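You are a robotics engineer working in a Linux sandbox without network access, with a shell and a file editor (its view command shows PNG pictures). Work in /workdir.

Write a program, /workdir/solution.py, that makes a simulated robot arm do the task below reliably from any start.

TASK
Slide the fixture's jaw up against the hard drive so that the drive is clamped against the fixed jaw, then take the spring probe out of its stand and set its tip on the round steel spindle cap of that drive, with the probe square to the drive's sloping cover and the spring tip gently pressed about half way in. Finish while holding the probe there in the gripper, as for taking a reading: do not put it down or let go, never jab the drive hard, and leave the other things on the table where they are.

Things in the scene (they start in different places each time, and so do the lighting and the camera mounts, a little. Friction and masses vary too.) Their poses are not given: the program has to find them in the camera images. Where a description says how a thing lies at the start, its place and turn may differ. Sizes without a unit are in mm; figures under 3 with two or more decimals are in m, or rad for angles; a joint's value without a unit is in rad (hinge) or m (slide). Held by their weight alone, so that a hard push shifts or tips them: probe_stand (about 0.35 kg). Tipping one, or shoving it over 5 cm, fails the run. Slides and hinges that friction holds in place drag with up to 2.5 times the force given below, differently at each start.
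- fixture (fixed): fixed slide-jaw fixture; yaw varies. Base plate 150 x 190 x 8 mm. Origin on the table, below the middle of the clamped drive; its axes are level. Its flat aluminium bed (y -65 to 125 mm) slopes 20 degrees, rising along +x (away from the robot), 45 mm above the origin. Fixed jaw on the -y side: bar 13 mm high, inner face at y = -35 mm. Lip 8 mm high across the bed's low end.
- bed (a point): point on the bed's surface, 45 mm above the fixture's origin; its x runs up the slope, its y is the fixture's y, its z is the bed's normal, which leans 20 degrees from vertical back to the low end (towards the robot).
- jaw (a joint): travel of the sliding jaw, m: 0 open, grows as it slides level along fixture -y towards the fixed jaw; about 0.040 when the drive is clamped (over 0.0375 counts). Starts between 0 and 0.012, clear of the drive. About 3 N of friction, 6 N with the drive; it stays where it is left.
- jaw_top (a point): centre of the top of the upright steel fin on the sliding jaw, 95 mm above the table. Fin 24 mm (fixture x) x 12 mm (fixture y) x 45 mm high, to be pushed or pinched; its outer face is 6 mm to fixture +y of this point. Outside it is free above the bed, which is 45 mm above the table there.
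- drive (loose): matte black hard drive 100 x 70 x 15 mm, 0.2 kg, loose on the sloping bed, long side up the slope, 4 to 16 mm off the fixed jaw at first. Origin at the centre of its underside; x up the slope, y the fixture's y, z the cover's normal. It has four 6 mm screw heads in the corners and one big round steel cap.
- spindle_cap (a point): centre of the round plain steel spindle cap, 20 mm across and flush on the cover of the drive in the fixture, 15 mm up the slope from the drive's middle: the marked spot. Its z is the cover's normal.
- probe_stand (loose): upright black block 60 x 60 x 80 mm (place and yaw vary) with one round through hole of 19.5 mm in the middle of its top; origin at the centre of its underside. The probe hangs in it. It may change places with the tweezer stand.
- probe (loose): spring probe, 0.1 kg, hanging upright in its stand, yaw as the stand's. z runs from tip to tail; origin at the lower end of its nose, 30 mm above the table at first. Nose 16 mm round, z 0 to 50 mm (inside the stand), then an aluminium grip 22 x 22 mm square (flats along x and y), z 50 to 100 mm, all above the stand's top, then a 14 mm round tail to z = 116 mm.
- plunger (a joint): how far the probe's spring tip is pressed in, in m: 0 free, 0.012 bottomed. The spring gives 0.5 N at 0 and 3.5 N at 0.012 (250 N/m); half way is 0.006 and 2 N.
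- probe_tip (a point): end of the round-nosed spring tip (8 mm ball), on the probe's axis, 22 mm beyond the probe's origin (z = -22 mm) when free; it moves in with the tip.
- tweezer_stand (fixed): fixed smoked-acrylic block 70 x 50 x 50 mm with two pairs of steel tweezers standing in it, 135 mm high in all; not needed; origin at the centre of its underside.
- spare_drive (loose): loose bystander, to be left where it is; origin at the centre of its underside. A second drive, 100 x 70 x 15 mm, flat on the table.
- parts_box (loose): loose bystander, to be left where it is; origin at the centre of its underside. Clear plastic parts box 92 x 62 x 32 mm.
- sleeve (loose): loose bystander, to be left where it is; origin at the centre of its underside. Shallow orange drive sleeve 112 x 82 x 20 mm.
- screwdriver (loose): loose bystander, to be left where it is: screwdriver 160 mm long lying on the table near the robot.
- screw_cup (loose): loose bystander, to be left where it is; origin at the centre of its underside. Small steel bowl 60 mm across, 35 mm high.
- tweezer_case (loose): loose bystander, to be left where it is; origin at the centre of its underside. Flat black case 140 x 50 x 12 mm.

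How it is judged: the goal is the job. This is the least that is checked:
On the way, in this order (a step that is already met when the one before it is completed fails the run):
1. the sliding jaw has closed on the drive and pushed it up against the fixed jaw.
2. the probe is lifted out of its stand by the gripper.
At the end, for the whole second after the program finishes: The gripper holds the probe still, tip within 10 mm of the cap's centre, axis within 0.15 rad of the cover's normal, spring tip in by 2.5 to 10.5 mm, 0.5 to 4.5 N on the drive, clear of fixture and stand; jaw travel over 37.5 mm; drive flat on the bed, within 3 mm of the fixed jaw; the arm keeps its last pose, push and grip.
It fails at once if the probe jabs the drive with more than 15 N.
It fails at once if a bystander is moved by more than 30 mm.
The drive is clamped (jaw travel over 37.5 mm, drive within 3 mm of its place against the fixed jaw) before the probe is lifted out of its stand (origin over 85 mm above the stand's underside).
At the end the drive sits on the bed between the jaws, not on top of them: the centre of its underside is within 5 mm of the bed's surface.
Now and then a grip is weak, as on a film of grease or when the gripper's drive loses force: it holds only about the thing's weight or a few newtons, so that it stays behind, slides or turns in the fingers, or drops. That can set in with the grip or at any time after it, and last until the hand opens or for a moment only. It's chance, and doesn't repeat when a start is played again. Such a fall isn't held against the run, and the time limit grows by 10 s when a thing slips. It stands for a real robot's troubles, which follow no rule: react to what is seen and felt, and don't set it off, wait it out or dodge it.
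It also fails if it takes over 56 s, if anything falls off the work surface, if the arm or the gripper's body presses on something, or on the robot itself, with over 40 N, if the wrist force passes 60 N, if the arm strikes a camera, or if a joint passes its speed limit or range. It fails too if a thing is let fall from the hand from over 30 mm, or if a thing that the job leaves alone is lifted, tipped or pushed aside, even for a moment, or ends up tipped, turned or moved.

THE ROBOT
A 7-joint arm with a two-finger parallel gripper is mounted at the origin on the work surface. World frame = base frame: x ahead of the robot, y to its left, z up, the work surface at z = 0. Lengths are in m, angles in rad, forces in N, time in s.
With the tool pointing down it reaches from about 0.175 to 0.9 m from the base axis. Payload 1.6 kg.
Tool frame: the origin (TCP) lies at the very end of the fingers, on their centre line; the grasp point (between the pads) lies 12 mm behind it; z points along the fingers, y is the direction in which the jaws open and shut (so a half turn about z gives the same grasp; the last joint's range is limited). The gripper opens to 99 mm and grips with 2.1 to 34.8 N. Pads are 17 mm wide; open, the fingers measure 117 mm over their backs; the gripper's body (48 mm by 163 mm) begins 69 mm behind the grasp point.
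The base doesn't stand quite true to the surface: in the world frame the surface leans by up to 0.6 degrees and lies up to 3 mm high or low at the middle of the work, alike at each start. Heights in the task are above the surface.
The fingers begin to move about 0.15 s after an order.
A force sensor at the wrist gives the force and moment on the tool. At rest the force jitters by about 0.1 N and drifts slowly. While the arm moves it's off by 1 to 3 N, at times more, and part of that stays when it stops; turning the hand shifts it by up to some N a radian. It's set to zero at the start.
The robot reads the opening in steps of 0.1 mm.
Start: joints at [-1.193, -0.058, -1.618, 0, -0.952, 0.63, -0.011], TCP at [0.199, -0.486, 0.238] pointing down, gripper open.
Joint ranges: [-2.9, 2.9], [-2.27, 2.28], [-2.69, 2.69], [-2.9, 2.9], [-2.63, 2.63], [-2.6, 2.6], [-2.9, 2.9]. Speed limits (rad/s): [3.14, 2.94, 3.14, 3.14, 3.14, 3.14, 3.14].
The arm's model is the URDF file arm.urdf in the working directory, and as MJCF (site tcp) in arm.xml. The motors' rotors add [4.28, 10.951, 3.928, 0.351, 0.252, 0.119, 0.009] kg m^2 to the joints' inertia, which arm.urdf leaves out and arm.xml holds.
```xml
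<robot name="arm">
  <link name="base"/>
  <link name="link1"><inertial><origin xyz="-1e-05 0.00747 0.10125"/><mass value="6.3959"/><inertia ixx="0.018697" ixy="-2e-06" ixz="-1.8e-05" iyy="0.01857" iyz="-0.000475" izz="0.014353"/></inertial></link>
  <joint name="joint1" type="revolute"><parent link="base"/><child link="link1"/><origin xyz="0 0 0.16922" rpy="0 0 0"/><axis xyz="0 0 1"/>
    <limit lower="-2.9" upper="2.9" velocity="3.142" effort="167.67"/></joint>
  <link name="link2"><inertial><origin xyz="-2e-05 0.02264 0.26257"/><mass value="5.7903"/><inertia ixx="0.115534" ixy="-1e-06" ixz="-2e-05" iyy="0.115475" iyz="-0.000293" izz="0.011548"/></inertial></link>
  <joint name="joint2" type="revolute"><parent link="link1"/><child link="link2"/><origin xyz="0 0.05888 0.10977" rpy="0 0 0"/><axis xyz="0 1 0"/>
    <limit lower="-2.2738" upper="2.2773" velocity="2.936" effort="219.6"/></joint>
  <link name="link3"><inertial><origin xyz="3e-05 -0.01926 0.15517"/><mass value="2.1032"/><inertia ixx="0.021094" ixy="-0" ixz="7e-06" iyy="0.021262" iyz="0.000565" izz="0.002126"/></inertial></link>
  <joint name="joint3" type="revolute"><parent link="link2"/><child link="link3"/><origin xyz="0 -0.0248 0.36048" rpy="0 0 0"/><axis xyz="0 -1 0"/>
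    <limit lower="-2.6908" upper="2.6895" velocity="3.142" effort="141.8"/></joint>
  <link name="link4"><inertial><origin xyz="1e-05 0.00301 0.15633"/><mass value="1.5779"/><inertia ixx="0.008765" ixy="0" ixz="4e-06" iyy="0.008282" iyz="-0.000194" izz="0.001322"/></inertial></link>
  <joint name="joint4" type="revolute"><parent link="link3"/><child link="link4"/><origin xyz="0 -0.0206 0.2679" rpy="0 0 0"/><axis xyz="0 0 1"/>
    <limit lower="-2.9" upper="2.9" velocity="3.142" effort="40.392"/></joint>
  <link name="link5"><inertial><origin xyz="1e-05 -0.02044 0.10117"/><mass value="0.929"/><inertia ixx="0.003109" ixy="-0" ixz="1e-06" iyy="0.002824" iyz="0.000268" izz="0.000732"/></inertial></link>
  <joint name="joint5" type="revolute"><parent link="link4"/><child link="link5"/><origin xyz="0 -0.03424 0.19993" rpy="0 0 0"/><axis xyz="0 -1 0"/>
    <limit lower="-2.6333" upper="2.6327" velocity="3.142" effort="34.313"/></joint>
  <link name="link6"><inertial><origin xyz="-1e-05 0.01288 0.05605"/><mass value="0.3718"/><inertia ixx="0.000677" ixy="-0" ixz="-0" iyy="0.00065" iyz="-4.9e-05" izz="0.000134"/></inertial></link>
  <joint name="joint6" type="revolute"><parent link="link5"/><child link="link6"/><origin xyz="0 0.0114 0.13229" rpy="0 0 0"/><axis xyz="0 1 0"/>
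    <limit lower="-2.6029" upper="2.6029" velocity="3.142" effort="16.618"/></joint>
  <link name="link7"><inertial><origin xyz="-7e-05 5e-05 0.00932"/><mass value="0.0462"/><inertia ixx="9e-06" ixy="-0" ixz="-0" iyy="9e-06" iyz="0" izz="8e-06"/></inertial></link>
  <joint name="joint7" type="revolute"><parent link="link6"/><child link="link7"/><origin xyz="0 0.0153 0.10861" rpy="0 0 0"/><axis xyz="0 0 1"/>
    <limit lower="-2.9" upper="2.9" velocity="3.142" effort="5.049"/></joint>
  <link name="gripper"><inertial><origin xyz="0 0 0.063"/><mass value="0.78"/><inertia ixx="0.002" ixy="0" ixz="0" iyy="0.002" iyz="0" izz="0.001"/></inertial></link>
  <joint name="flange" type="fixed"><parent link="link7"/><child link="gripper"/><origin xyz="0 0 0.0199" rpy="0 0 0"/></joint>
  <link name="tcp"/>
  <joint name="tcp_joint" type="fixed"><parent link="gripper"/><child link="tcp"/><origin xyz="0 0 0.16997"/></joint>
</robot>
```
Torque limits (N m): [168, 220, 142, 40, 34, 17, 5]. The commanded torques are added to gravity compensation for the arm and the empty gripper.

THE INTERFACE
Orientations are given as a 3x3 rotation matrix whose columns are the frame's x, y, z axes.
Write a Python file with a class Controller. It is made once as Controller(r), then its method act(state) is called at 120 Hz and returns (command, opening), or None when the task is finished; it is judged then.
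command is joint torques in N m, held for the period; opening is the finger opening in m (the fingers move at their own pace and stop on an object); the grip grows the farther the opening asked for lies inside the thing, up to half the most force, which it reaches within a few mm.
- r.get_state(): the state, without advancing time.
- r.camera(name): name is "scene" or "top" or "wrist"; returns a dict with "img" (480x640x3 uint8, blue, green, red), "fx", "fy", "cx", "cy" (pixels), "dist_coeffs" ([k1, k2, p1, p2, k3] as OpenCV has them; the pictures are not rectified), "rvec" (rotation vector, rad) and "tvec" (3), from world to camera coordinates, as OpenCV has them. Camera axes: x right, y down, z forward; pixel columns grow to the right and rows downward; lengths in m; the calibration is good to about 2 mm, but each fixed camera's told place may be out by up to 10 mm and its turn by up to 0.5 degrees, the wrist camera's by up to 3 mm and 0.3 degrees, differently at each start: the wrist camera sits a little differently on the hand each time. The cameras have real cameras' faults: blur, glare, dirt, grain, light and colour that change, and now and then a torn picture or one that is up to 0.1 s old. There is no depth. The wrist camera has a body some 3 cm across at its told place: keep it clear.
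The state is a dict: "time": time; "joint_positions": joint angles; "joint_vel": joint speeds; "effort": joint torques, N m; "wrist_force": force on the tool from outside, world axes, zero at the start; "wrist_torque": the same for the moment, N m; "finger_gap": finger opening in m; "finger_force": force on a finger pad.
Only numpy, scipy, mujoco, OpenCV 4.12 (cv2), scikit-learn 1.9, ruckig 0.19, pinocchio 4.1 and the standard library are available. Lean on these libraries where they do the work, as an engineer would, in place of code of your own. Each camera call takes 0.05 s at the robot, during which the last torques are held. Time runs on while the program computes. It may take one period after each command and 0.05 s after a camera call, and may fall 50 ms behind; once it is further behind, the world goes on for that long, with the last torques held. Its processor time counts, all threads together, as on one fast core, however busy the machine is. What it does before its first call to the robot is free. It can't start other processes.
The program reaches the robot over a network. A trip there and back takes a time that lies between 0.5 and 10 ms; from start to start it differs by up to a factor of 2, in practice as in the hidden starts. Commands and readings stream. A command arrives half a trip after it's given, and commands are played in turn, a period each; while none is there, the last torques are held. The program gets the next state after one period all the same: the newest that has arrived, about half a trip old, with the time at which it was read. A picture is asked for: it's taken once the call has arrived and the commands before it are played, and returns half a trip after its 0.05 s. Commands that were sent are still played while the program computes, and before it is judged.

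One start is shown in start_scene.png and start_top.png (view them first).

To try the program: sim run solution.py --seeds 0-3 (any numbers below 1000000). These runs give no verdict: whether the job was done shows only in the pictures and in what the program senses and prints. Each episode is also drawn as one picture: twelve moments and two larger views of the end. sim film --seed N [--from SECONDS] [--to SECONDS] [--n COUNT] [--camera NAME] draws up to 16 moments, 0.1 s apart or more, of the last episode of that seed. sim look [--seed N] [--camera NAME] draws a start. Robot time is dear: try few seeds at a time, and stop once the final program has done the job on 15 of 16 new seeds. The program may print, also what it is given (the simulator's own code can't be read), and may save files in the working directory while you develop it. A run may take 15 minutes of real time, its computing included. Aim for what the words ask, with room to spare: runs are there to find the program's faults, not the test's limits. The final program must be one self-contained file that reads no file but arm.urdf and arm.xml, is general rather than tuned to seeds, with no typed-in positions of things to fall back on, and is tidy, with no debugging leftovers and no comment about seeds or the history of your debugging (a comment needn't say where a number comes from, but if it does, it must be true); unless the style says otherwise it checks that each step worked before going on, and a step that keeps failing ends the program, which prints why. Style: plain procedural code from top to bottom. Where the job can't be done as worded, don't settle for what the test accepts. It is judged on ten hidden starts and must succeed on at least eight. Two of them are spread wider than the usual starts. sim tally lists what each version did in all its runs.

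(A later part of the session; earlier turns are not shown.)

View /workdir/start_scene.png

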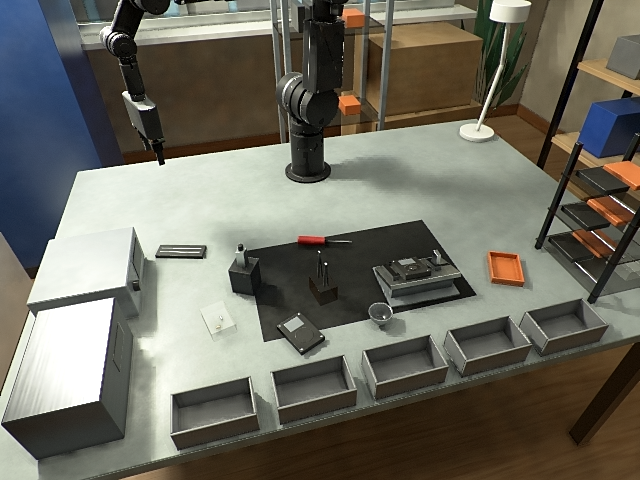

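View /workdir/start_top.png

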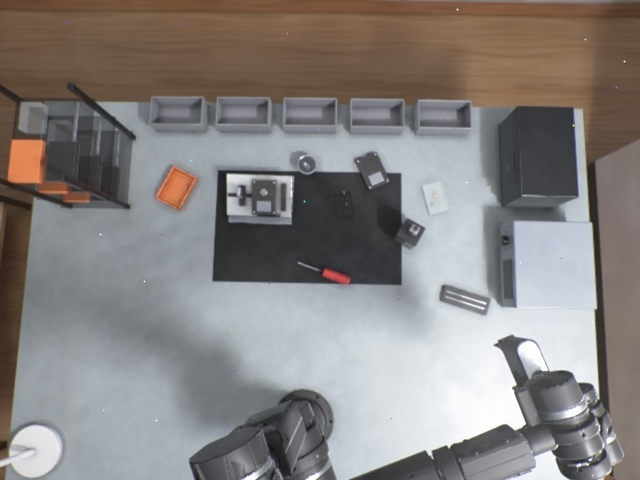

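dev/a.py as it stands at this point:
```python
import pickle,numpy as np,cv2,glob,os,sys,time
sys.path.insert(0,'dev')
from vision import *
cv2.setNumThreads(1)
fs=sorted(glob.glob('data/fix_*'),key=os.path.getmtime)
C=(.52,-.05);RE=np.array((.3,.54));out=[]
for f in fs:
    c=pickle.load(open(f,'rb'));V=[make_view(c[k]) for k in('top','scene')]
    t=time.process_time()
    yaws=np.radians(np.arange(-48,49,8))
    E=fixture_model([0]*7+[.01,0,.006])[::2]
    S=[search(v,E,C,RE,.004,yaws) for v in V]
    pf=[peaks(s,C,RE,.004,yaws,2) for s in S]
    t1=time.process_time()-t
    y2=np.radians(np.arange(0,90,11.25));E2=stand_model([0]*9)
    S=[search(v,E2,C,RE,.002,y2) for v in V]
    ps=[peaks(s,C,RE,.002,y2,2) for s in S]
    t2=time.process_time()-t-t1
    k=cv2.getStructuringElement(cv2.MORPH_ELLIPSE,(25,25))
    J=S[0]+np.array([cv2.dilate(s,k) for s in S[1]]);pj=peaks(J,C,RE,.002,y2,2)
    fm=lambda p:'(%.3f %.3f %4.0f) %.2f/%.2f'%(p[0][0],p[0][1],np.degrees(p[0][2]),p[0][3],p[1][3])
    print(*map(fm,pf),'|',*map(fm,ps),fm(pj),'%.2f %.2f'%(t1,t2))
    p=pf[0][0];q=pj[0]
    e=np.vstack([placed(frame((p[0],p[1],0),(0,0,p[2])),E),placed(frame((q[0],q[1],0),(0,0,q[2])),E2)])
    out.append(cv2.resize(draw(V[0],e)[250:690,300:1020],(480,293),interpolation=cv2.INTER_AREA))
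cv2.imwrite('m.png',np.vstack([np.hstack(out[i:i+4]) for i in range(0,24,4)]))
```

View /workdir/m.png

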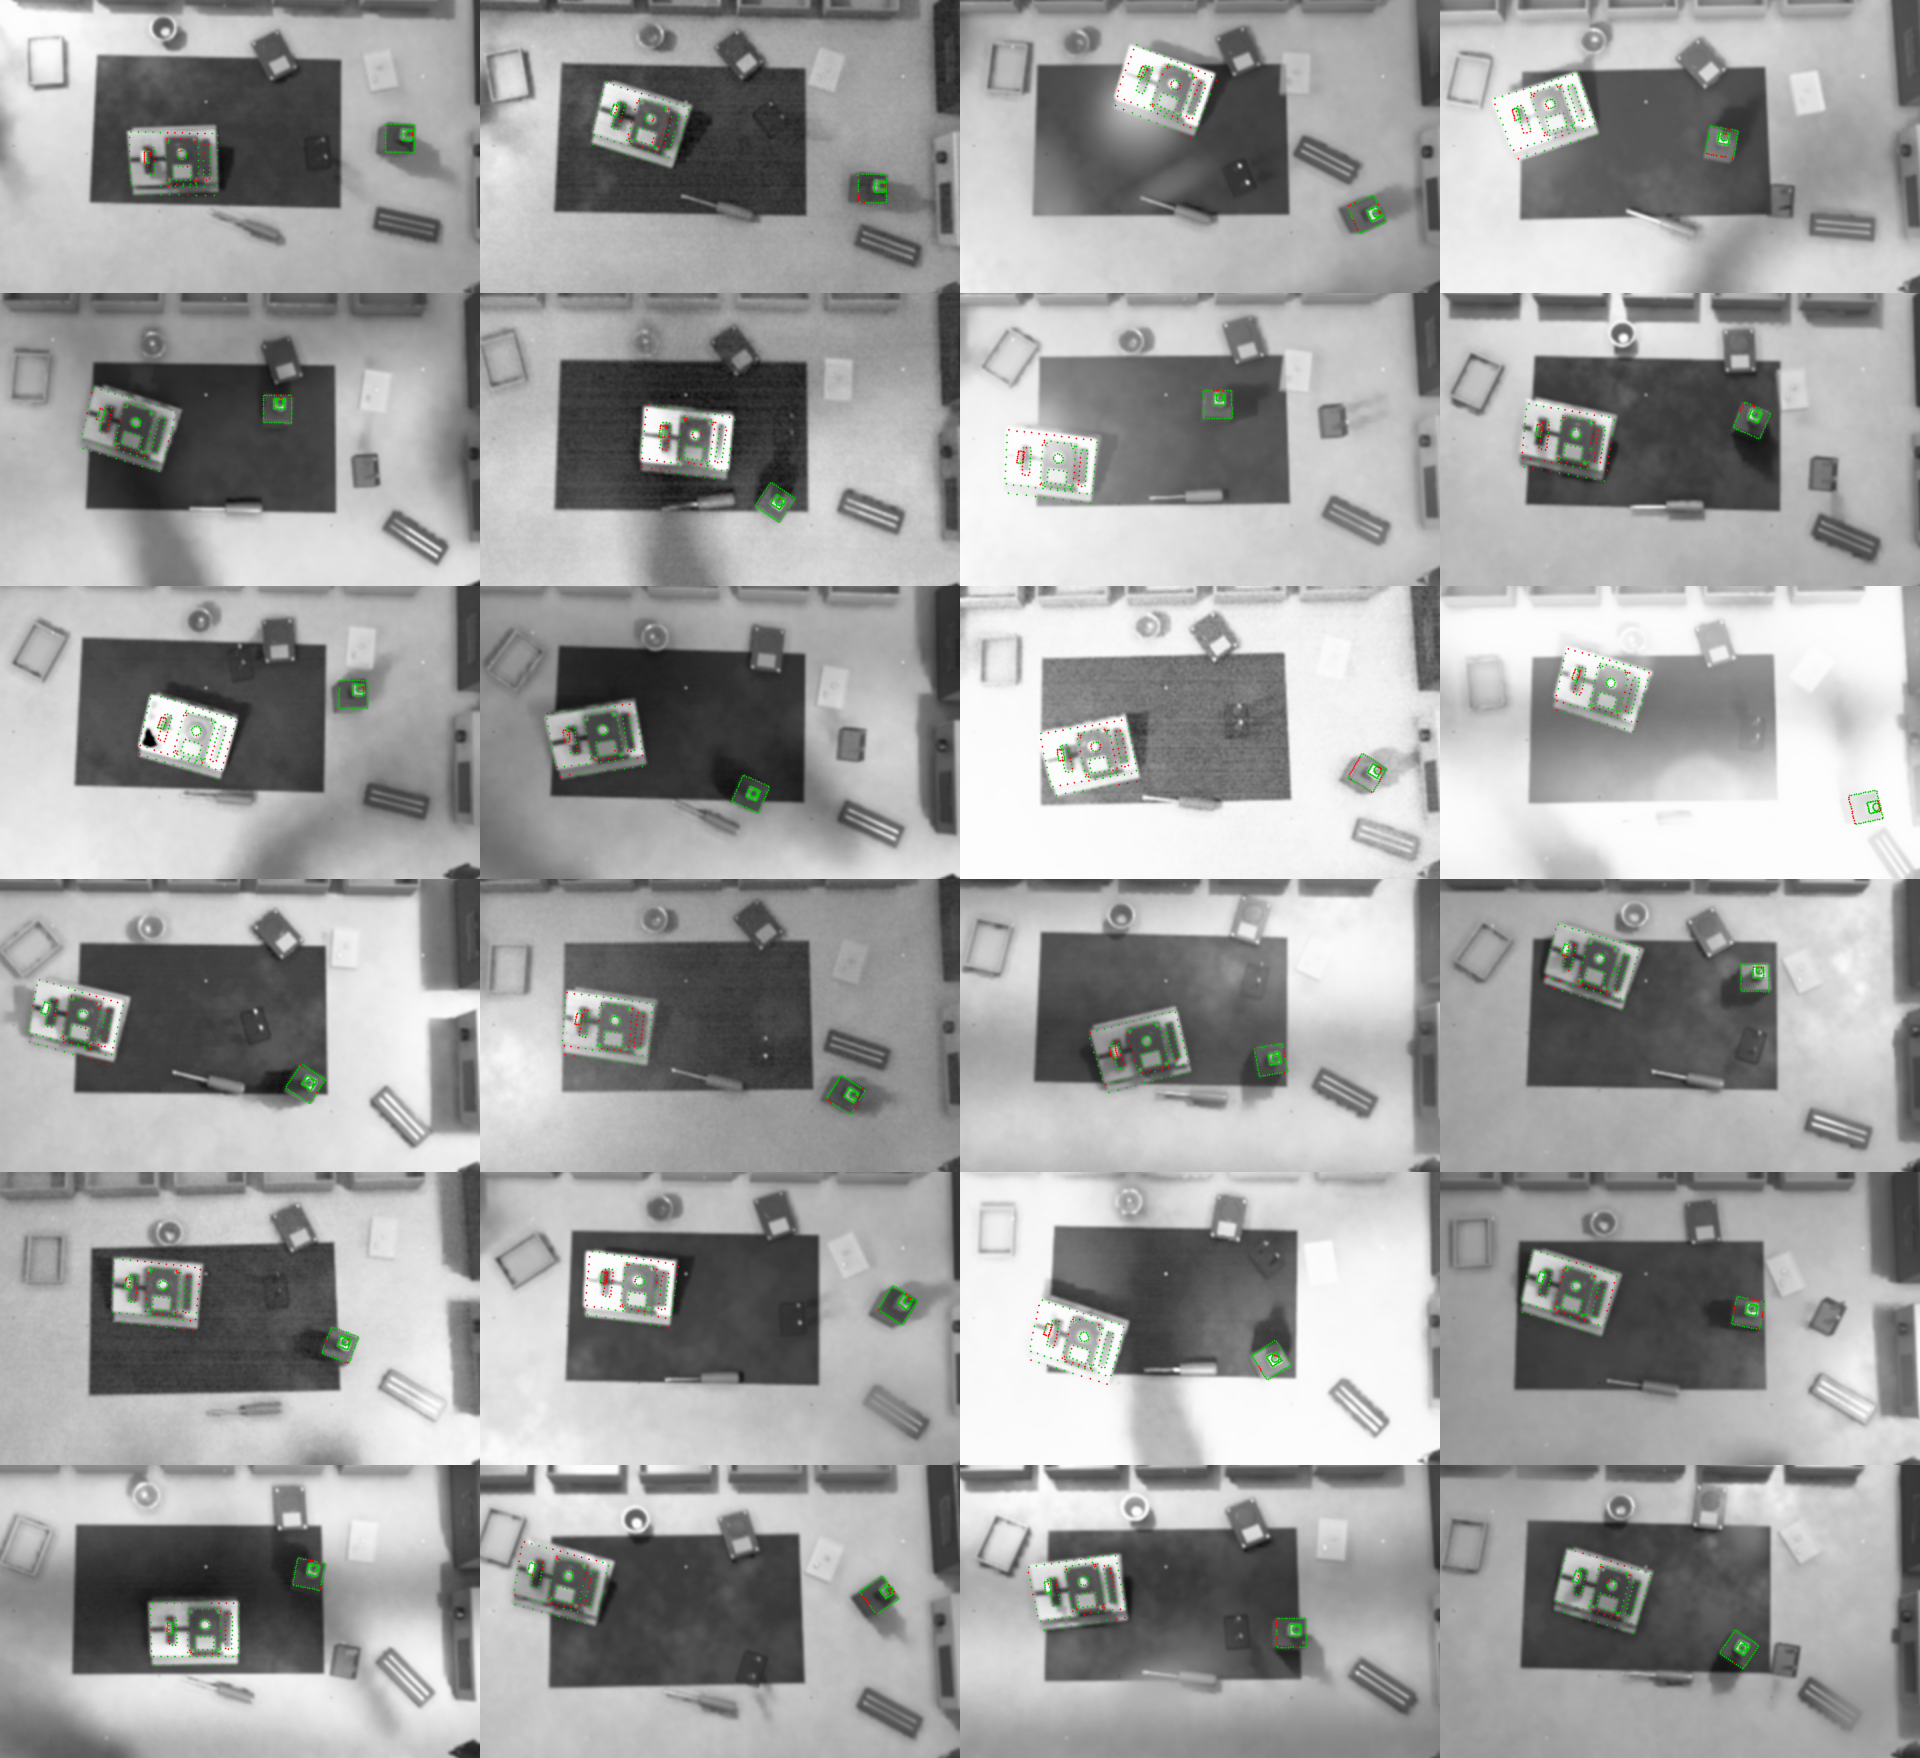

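```bash
cd /workdir; cat > dev/head.py <<'E'
"""Clamp the hard drive in its fixture, then hold the spring probe on its spindle cap.

The job is a chain of generators: each `yield` sends one command and receives the next state.
Poses are 4x4 matrices; lengths are in m unless marked as mm.
"""
from collections import deque
from types import SimpleNamespace

import cv2
import mujoco
import numpy as np
import ruckig
from scipy.interpolate import CubicSpline
from scipy.optimize import least_squares
from scipy.spatial.transform import Rotation

cv2.setNumThreads(1)


class Failure(Exception):
    """A step that could not be done."""


# ---------------------------------------------------------------- geometry

def rot(v):
    return cv2.Rodrigues(np.asarray(v, float))[0]


def rotvec(R):
    return Rotation.from_matrix(R).as_rotvec()


E
cat > dev/tail.py <<'E'


# ---------------------------------------------------------------- arm

DT = 1 / 120
MODEL = mujoco.MjModel.from_xml_path("arm.xml")
MODEL.opt.gravity[:] = 0
DATA = mujoco.MjData(MODEL)
BANDWIDTH = np.array([22, 22, 22, 25, 25, 25, 30.0])
DRY_FRICTION = np.array([1.6, 1.3, 1.1, 0.3, 0.28, 0.18, 0.05])
VISCOUS_FRICTION = np.array([0.6, 0.6, 0.45, 0.1, 0.05, 0.02, 0.12])
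JOINT_SPEED = 1.9
JOINT_ACCELERATION = 6.0
OPEN, SHUT = 0.099, 0.0
POINT_DOWN = frame(turn=(0, np.pi, 0))

arm = SimpleNamespace()


def forward(q):
    """Tool pose and Jacobian."""
    DATA.qpos[:] = q
    mujoco.mj_kinematics(MODEL, DATA)
    mujoco.mj_comPos(MODEL, DATA)
    J, T = np.zeros((6, 7)), np.eye(4)
    mujoco.mj_jacSite(MODEL, DATA, J[:3], J[3:], 0)
    T[:3, :3], T[:3, 3] = DATA.site_xmat[0].reshape(3, 3), DATA.site_xpos[0]
    return T, J


def tool_pose():
    return forward(arm.state["joint_positions"])[0]


def goal_pose():
    return forward(arm.q)[0]


def hand_down(p, yaw):
    """Tool pose pointing down; at yaw 0 the wrist camera is on the side of world +x."""
    return frame(p, (0, 0, yaw)) @ POINT_DOWN


def inverse(T, q, drift):
    """Joint angles near q for tool pose T, eased towards the start posture by the share `drift`."""
    for i in range(12):
        now, J = forward(q)
        error = np.r_[T[:3, 3] - now[:3, 3], rotvec(T[:3, :3] @ now[:3, :3].T)]
        if i and abs(error).max() < 2e-5:
            break
        ease = drift * (arm.posture - q) * [0, 1, 1, 1, 1, 1, 0] * (i == 0)
        q = q + ease + J.T @ np.linalg.solve(J @ J.T + 1e-5 * np.eye(6), error - J @ ease)
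    if abs(error).max() > 1e-3 or (abs(q) > MODEL.jnt_range[:, 1] - 0.06).any():
        raise Failure(f"the hand cannot reach {T[:3, 3].round(3)}")
    return q


def tick(q, v=np.zeros(7), a=np.zeros(7)):
    """One period of computed-torque control towards q, v, a."""
    error = q - arm.state["joint_positions"]
    arm.q = q
    arm.integral += error * DT
    DATA.qpos[:], DATA.qvel[:] = arm.state["joint_positions"], v
    mujoco.mj_forward(MODEL, DATA)
    w, torque = BANDWIDTH, np.zeros(7)
    mujoco.mj_mulM(MODEL, DATA, torque,
                   a + 1.6 * w * (v - arm.state["joint_vel"]) + w ** 2 * error + 0.2 * w ** 3 * arm.integral)
    torque += DATA.qfrc_bias + DRY_FRICTION * np.tanh(v / 0.01) + VISCOUS_FRICTION * v
    arm.state = yield torque, arm.opening
    arm.forces.append(np.array(arm.state["wrist_force"]))


def hold(seconds):
    for _ in range(round(seconds / DT)):
        yield from tick(arm.q)


def felt(seconds):
    """Mean wrist force over the last moments."""
    return np.mean(list(arm.forces)[-round(seconds / DT):], axis=0)


def plan(start, q, target):
    """Joint angles along the straight line between two tool poses, and the line's length."""
    shift, turn = target[:3, 3] - start[:3, 3], rotvec(start[:3, :3].T @ target[:3, :3])
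    length = max(np.linalg.norm(shift), 0.1 * np.linalg.norm(turn), 1e-4)
    shares = np.linspace(0, 1, 3 + int(length / 0.03))
    path = [q]
    for s in shares[1:]:
        waypoint = frame(s * shift) @ start @ frame(turn=s * turn)
        path.append(inverse(waypoint, path[-1], 5 * length * shares[1]))
    return CubicSpline(shares * length, path), length


def move(target, speed=0.6, acceleration=1.5, until=None):
    """Moves the tool in a straight line. Brakes early, and returns True, once until() is true."""
    path, length = plan(goal_pose(), arm.q, target)
    steepest = abs(path(np.linspace(0, length, 30), 1)).max() + 1e-6
    profile, now, then = ruckig.Ruckig(1, DT), ruckig.InputParameter(1), ruckig.OutputParameter(1)
    now.current_position, now.target_position = [0.0], [length]
    now.max_velocity = [min(speed, JOINT_SPEED / steepest)]
    now.max_acceleration = [min(acceleration, JOINT_ACCELERATION / steepest)]
    now.max_jerk = [10 * now.max_acceleration[0]]
    stopped, result = False, ruckig.Result.Working
    while result == ruckig.Result.Working:
        if until and not stopped and until():
            stopped, now.control_interface = True, ruckig.ControlInterface.Velocity
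        result = profile.update(now, then)
        then.pass_to_input(now)
        s, v, a = then.new_position[0], then.new_velocity[0], then.new_acceleration[0]
        yield from tick(path(s), path(s, 1) * v, path(s, 1) * a + path(s, 2) * v * v)
    return stopped


def set_fingers(opening):
    """Orders an opening and waits for the fingers to come to rest."""
    arm.opening = opening
    yield from hold(0.25)
    for _ in range(20):
        gap = arm.state["finger_gap"]
        yield from hold(0.06)
        if abs(arm.state["finger_gap"] - gap) < 3e-4:
            break


def picture(name):
    """A view from a camera, taken after the arm has been still for longer than a picture can be old."""
    yield from hold(0.2 if name == "wrist" else DT)
    view = make_view(arm.robot.camera(name))
    view.tool = tool_pose()
    yield from hold(DT)
    return view


# ---------------------------------------------------------------- finding things

WORK_CENTRE, WORK_REACH = (0.52, -0.05), np.array([0.30, 0.54])
TRAVEL_HEIGHT = 0.20
MOUNT_SPREAD = [0.002] * 3 + [0.003] * 3


def mount_pose(x):
    """Correction to the wrist camera's told pose, from the last six parameters of a fit."""
    return frame(x[-6:-3], x[-3:])


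def survey(edges, step, yaws):
    """Likely places of a model on the table, best first, from the two fixed cameras."""
    top = yield from picture("top")
    scene = yield from picture("scene")
    slack = np.ones((2 * round(0.02 / step) + 1,) * 2, np.uint8)
    side_score = [cv2.dilate(s, slack) for s in search(scene, edges, WORK_CENTRE, WORK_REACH, step, yaws)]
    yield from hold(DT)
    score = search(top, edges, WORK_CENTRE, WORK_REACH, step, yaws) + 0.6 * np.array(side_score)
    return peaks(score, WORK_CENTRE, WORK_REACH, step, yaws, 3)


def look_at(point, yaw, distance):
    """Brings a point into the wrist camera's view, above the finger tips, and takes a picture."""
    in_tool = apply(arm.camera, [0, -0.06 * distance, distance])
    yield from move(hand_down(point, yaw) @ frame(-in_tool))
    return (yield from picture("wrist"))


def locate(views, edges, centre, reach, step, yaws):
    """Best (x, y, yaw, score) of a model near `centre` in wrist views."""
    score = np.mean([search(v, edges, centre, np.array([reach] * 2), step, yaws, frame(arm.mount[:3], arm.mount[3:]))
                     for v in views], axis=0)
    return peaks(score, centre, reach, step, yaws)[0]


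def slide_part(model, views, x, index, values, rows):
    """Sets parameter `index` to the value at which the model's `rows` lie best on edges."""
    def merit(value):
        x[index] = value
        matches = [match_edges(v, model(x)[rows], 3, mount_pose(x)) for v in views]
        return sum(np.sum(w * np.exp(-(d / 1.5) ** 2)) for _, _, d, w in matches)
    x[index] = max(values, key=merit)


DRIVE_ROWS = slice(len(FIXTURE_EDGES), -len(JAW_EDGES))
JAW_ROWS = slice(-len(JAW_EDGES), None)


def fit_fixture(views, x, spread):
    """Fits fixture, drive and jaw to wrist views. Returns the parameters and each view's support."""
    x = np.array(x)
    slide_part(fixture_model, views, x, 7, np.arange(-0.002, 0.022, 0.001), DRIVE_ROWS)
    slide_part(fixture_model, views, x, 9, np.arange(-0.002, 0.044, 0.001), JAW_ROWS)
    x = fit(fixture_model, views, x, spread, mount_pose)
    return x, [support(v, fixture_model(x)[:JAW_ROWS.start], mount_pose(x)) for v in views]


def find_fixture():
    """Fixture parameters from two wrist views. Turning the hand between them also calibrates the camera."""
    edges = fixture_model([0, 0, 0, 0, 0, 0, 0, 0.01, 0, 0.006])[::2]
    places = yield from survey(edges, 0.004, np.radians(np.arange(-56, 57, 8)))
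    for attempt, (px, py, yaw, _) in enumerate([places[0], *places]):
        middle = apply(frame((px, py, 0), (0, 0, yaw)), (0, 0.02, 0.055))
        views = []
        for side in (-0.7, 0.7):
            views.append((yield from look_at(middle, yaw + side * (1 - 0.15 * attempt), 0.30)))
        px, py, yaw, _ = locate(views, FIXTURE_EDGES, (px, py), 0.03, 0.0015, yaw + np.radians(np.arange(-10, 11, 2)))
        spread = [0.01, 0.01, 0.004, 0.006, 0.006, 0.05, 0.003, 0.01, 0.03, 0.005] + MOUNT_SPREAD
        x, shares = fit_fixture(views, [px, py, 0, 0, 0, yaw, -0.001, 0, 0, 0, *arm.mount], spread)
        if min(shares) > 0.45:
            arm.mount = x[-6:]
            return x
    raise Failure("the fixture was not found")


def find_probe(place):
    """Pose of the probe hanging in its stand near (x, y, yaw), or None if it is not seen there."""
    px, py, yaw = place[:3]
    bearing = np.arctan2(py, px)
    yaw = bearing + (yaw - bearing + np.pi / 4) % (np.pi / 2) - np.pi / 4
    views = []
    for side in (0.9 if yaw < bearing else -0.9, 0):
        views.append((yield from look_at((px, py, 0.12), yaw + side, 0.24)))
    px, py, yaw, _ = locate(views, stand_model(np.zeros(9)), (px, py), 0.036, 0.0012,
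                            yaw + np.radians(np.arange(-45, 45, 5)))
    spread = [0.01, 0.01, 0.004, 0.005, 0.005, 0.1, 0.001, 0.001, 0.02] + [0.0005] * 3 + [0.001] * 3
    x = fit(stand_model, views, [px, py, 0, 0, 0, yaw, 0, 0, 0, *arm.mount], spread, mount_pose)
    shares = [support(v, stand_model(x)[len(STAND_EDGES):], mount_pose(x)) for v in views]
    if np.mean(shares) < 0.5:
        return None
    return frame(apply(frame(x[:3], x[3:6]), (x[6], x[7], 0.030)), (0, 0, x[5] + x[8]))


# ---------------------------------------------------------------- the job

def push_jaw(x):
    """Pushes the fin with the shut fingers until the jaw stalls."""
    fixture = frame(x[:3], x[3:6])
    hand = lambda y, z: hand_down(apply(fixture, (0, y, z)), x[5])
    arm.opening = SHUT
    yield from move(hand(0.113, 0.15))
    yield from move(hand(0.113, 0.077), 0.2, 1.0)
    yield from hold(0.15)
    zero = felt(0.1)
    load = lambda: (felt(0.04) - zero) @ fixture[:3, 1]
    stalled = yield from move(hand(0.035, 0.077), 0.03, 0.5, lambda: load() > 22)
    yield from hold(0.15)
    reached = apply(np.linalg.inv(fixture), tool_pose()[:3, 3])[1]
    yield from move(hand(reached + 0.015, 0.077), 0.1, 0.6)
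    yield from move(hand(reached + 0.015, 0.15), 0.3)
    return stalled, reached


def job():
    x = yield from find_fixture()
    places = yield from survey(stand_model(np.zeros(9)), 0.002, np.radians(np.arange(0, 90, 11.25)))
    print((yield from push_jaw(x)))
    arm.opening = OPEN
    view = yield from look_at(apply(frame(x[:3], x[3:6]), (0, 0.01, 0.055)), x[5], 0.30)
    x, shares = fit_fixture([view], x, [0.001] * 3 + [0.002] * 3 + [0.003, 0.01, 0.03, 0.005] + [1e-4] * 6)
    probe = yield from find_probe(places[0])
    yaw = rotvec(probe[:3, :3])[2]
    grasp = hand_down(apply(probe, (0, 0, 0.060)), yaw)
    arm.opening = 0.05
    yield from move(frame((0, 0, 0.075)) @ grasp)
    yield from move(grasp, 0.15, 0.8)
    yield from set_fingers(SHUT)
    yield from picture("wrist")
    yield from move(frame((0, 0, 0.165)) @ grasp, 0.2, 0.8)
    yield from picture("wrist")
    cap = frame(x[:3], x[3:6]) @ BED @ frame((x[6], x[7], 0), (0, 0, x[8])) @ CAP
    hand = lambda gap: cap @ hand_down((0, 0, 0.082 + gap), -np.pi / 2)
    yield from move(hand(0.10))
    yield from move(hand(0.012), 0.15, 0.8)
    yield from picture("wrist")
    yield from hold(0.3)
    yield from move(hand(-0.006), 0.008, 0.1)
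    yield from hold(0.5)
    yield from picture("wrist")
    yield from picture("scene")


def run(robot):
    arm.robot, arm.state = robot, (yield)
    arm.q = np.array(arm.state["joint_positions"])
    arm.posture = arm.q.copy()
    arm.integral, arm.opening, arm.mount = np.zeros(7), OPEN, np.zeros(6)
    arm.forces = deque(maxlen=60)
    view = yield from picture("wrist")
    arm.camera = np.linalg.inv(view.T @ view.tool)
    try:
        yield from job()
    except Failure as reason:
        print(f"Stopped: {reason}.")


class Controller:
    def __init__(self, robot):
        self.steps = run(robot)
        next(self.steps)

    def act(self, state):
        try:
            return self.steps.send(state)
        except StopIteration:
            return None
E
(cat dev/head.py; sed -n '/^#BEGIN/,/^#END/p' dev/vision.py | grep -v '^#BEGIN\|^#END'; cat dev/tail.py) > solution.py
cat > dev/hooks.py <<'E'


# ======== development hooks
import pickle, zlib, traceback
REC=dict(log=[],views=[],fits=[])
_tick,_make_view,_fit,_C=tick,make_view,fit,Controller
def tick(q,v=np.zeros(7),a=np.zeros(7)):
    s=arm.state
    REC['log'].append(np.r_[s['time'],q,s['joint_positions'],s['wrist_force'],s['wrist_torque'],s['finger_gap'],s['finger_force']])
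    yield from _tick(q,v,a)
def make_view(shot):
    v=_make_view(shot);v.id=len(REC['views']);REC['views'].append((shot,arm.state['time'],tool_pose()));return v
def fit(model,views,start,spread,mount,*a,**k):
    x=_fit(model,views,start,spread,mount,*a,**k)
    sh=[round(float(support(v,model(x),mount(x))),2) for v in views]
    REC['fits'].append((model.__name__,[v.id for v in views],np.array(start),x,model(x),mount(x)))
    print('%.1f'%arm.state['time'],model.__name__,np.array2string(x*1000,precision=1,suppress_small=True,max_line_width=200,formatter={'float':lambda z:'%.1f'%z}),sh)
    return x
class Controller(_C):
    def act(self,state):
        try: out=_C.act(self,state)
        except Exception: print(traceback.format_exc()); out=None
        if out is None:
            n='%08x'%zlib.crc32(REC['views'][0][0]['img'].tobytes());print('REC',n)
            pickle.dump(REC,open('data/rec_%s.pkl'%n,'wb'))
        return out
E
cat > dev/go.sh <<'E'
#!/bin/bash
# usage: go.sh seeds [extra hook file]
cd /workdir; cat solution.py dev/hooks.py $2 > dev/run.py
sim run dev/run.py --seeds $1 | tee dev/last.txt | grep -v '^  printed'
awk '/^seed [0-9]+:/{s=$2;sub(":","",s)} /REC/{system("mv data/rec_" $2 ".pkl data/s" s ".pkl")}' dev/last.txt
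E
chmod +x dev/go.sh; dev/go.sh 0-1
```

```text
seed 0: ran (23.61 s, 0.36 s of it while the program computed)
  peaks (forces smoothed over 0.04 s; joint_speed as a share of its limit): {'wrist_N': 37.77, 'joint_speed': 0.61}
    3.8 fixture_model [658.5 -35.9 1.0 1.6 1.7 -338.0 -2.4 11.0 3.2 30.5 -0.3 1.1 0.1 -1.4 -0.6 -0.2] [0.65, 0.69]
    (True, np.float64(0.05940285302864118))
    10.0 fixture_model [658.3 -36.0 0.8 1.5 1.7 -338.0 -2.5 -0.2 2.8 39.1 -0.3 1.1 0.1 -1.4 -0.6 -0.2] [0.73]
    12.8 stand_model [389.2 -425.5 -0.5 -0.3 -0.2 -1138.6 -0.2 0.0 1.0 -0.2 1.3 0.2 -1.6 -0.6 -0.2] [0.93, 0.92]
    REC 1402f82c
seed 1: ran (23.61 s, 0.31 s of it while the program computed)
  peaks (forces smoothed over 0.04 s; joint_speed as a share of its limit): {'wrist_N': 38.29, 'joint_speed': 0.61}
    4.0 fixture_model [633.1 189.0 -0.3 1.2 0.5 316.3 -2.1 13.8 0.6 26.8 -2.1 1.1 0.4 -1.0 -1.8 -0.2] [0.69, 0.75]
    (True, np.float64(0.05943913215864796))
    10.3 fixture_model [633.0 189.0 -0.2 1.2 0.6 316.4 -2.1 -0.1 -0.2 38.9 -2.2 1.1 0.4 -1.0 -1.8 -0.2] [0.73]
    12.8 stand_model [543.8 -166.4 -1.6 -0.2 -0.1 -203.1 -0.1 0.1 -0.6 -2.2 1.1 0.4 -1.0 -1.8 -0.2] [0.84, 0.87]
    REC d7af3bd7
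seed 0 drawn, picture: /workdir/pics/film_28_0.png
seed 1 drawn, picture: /workdir/pics/film_28_1.png
2 run
```

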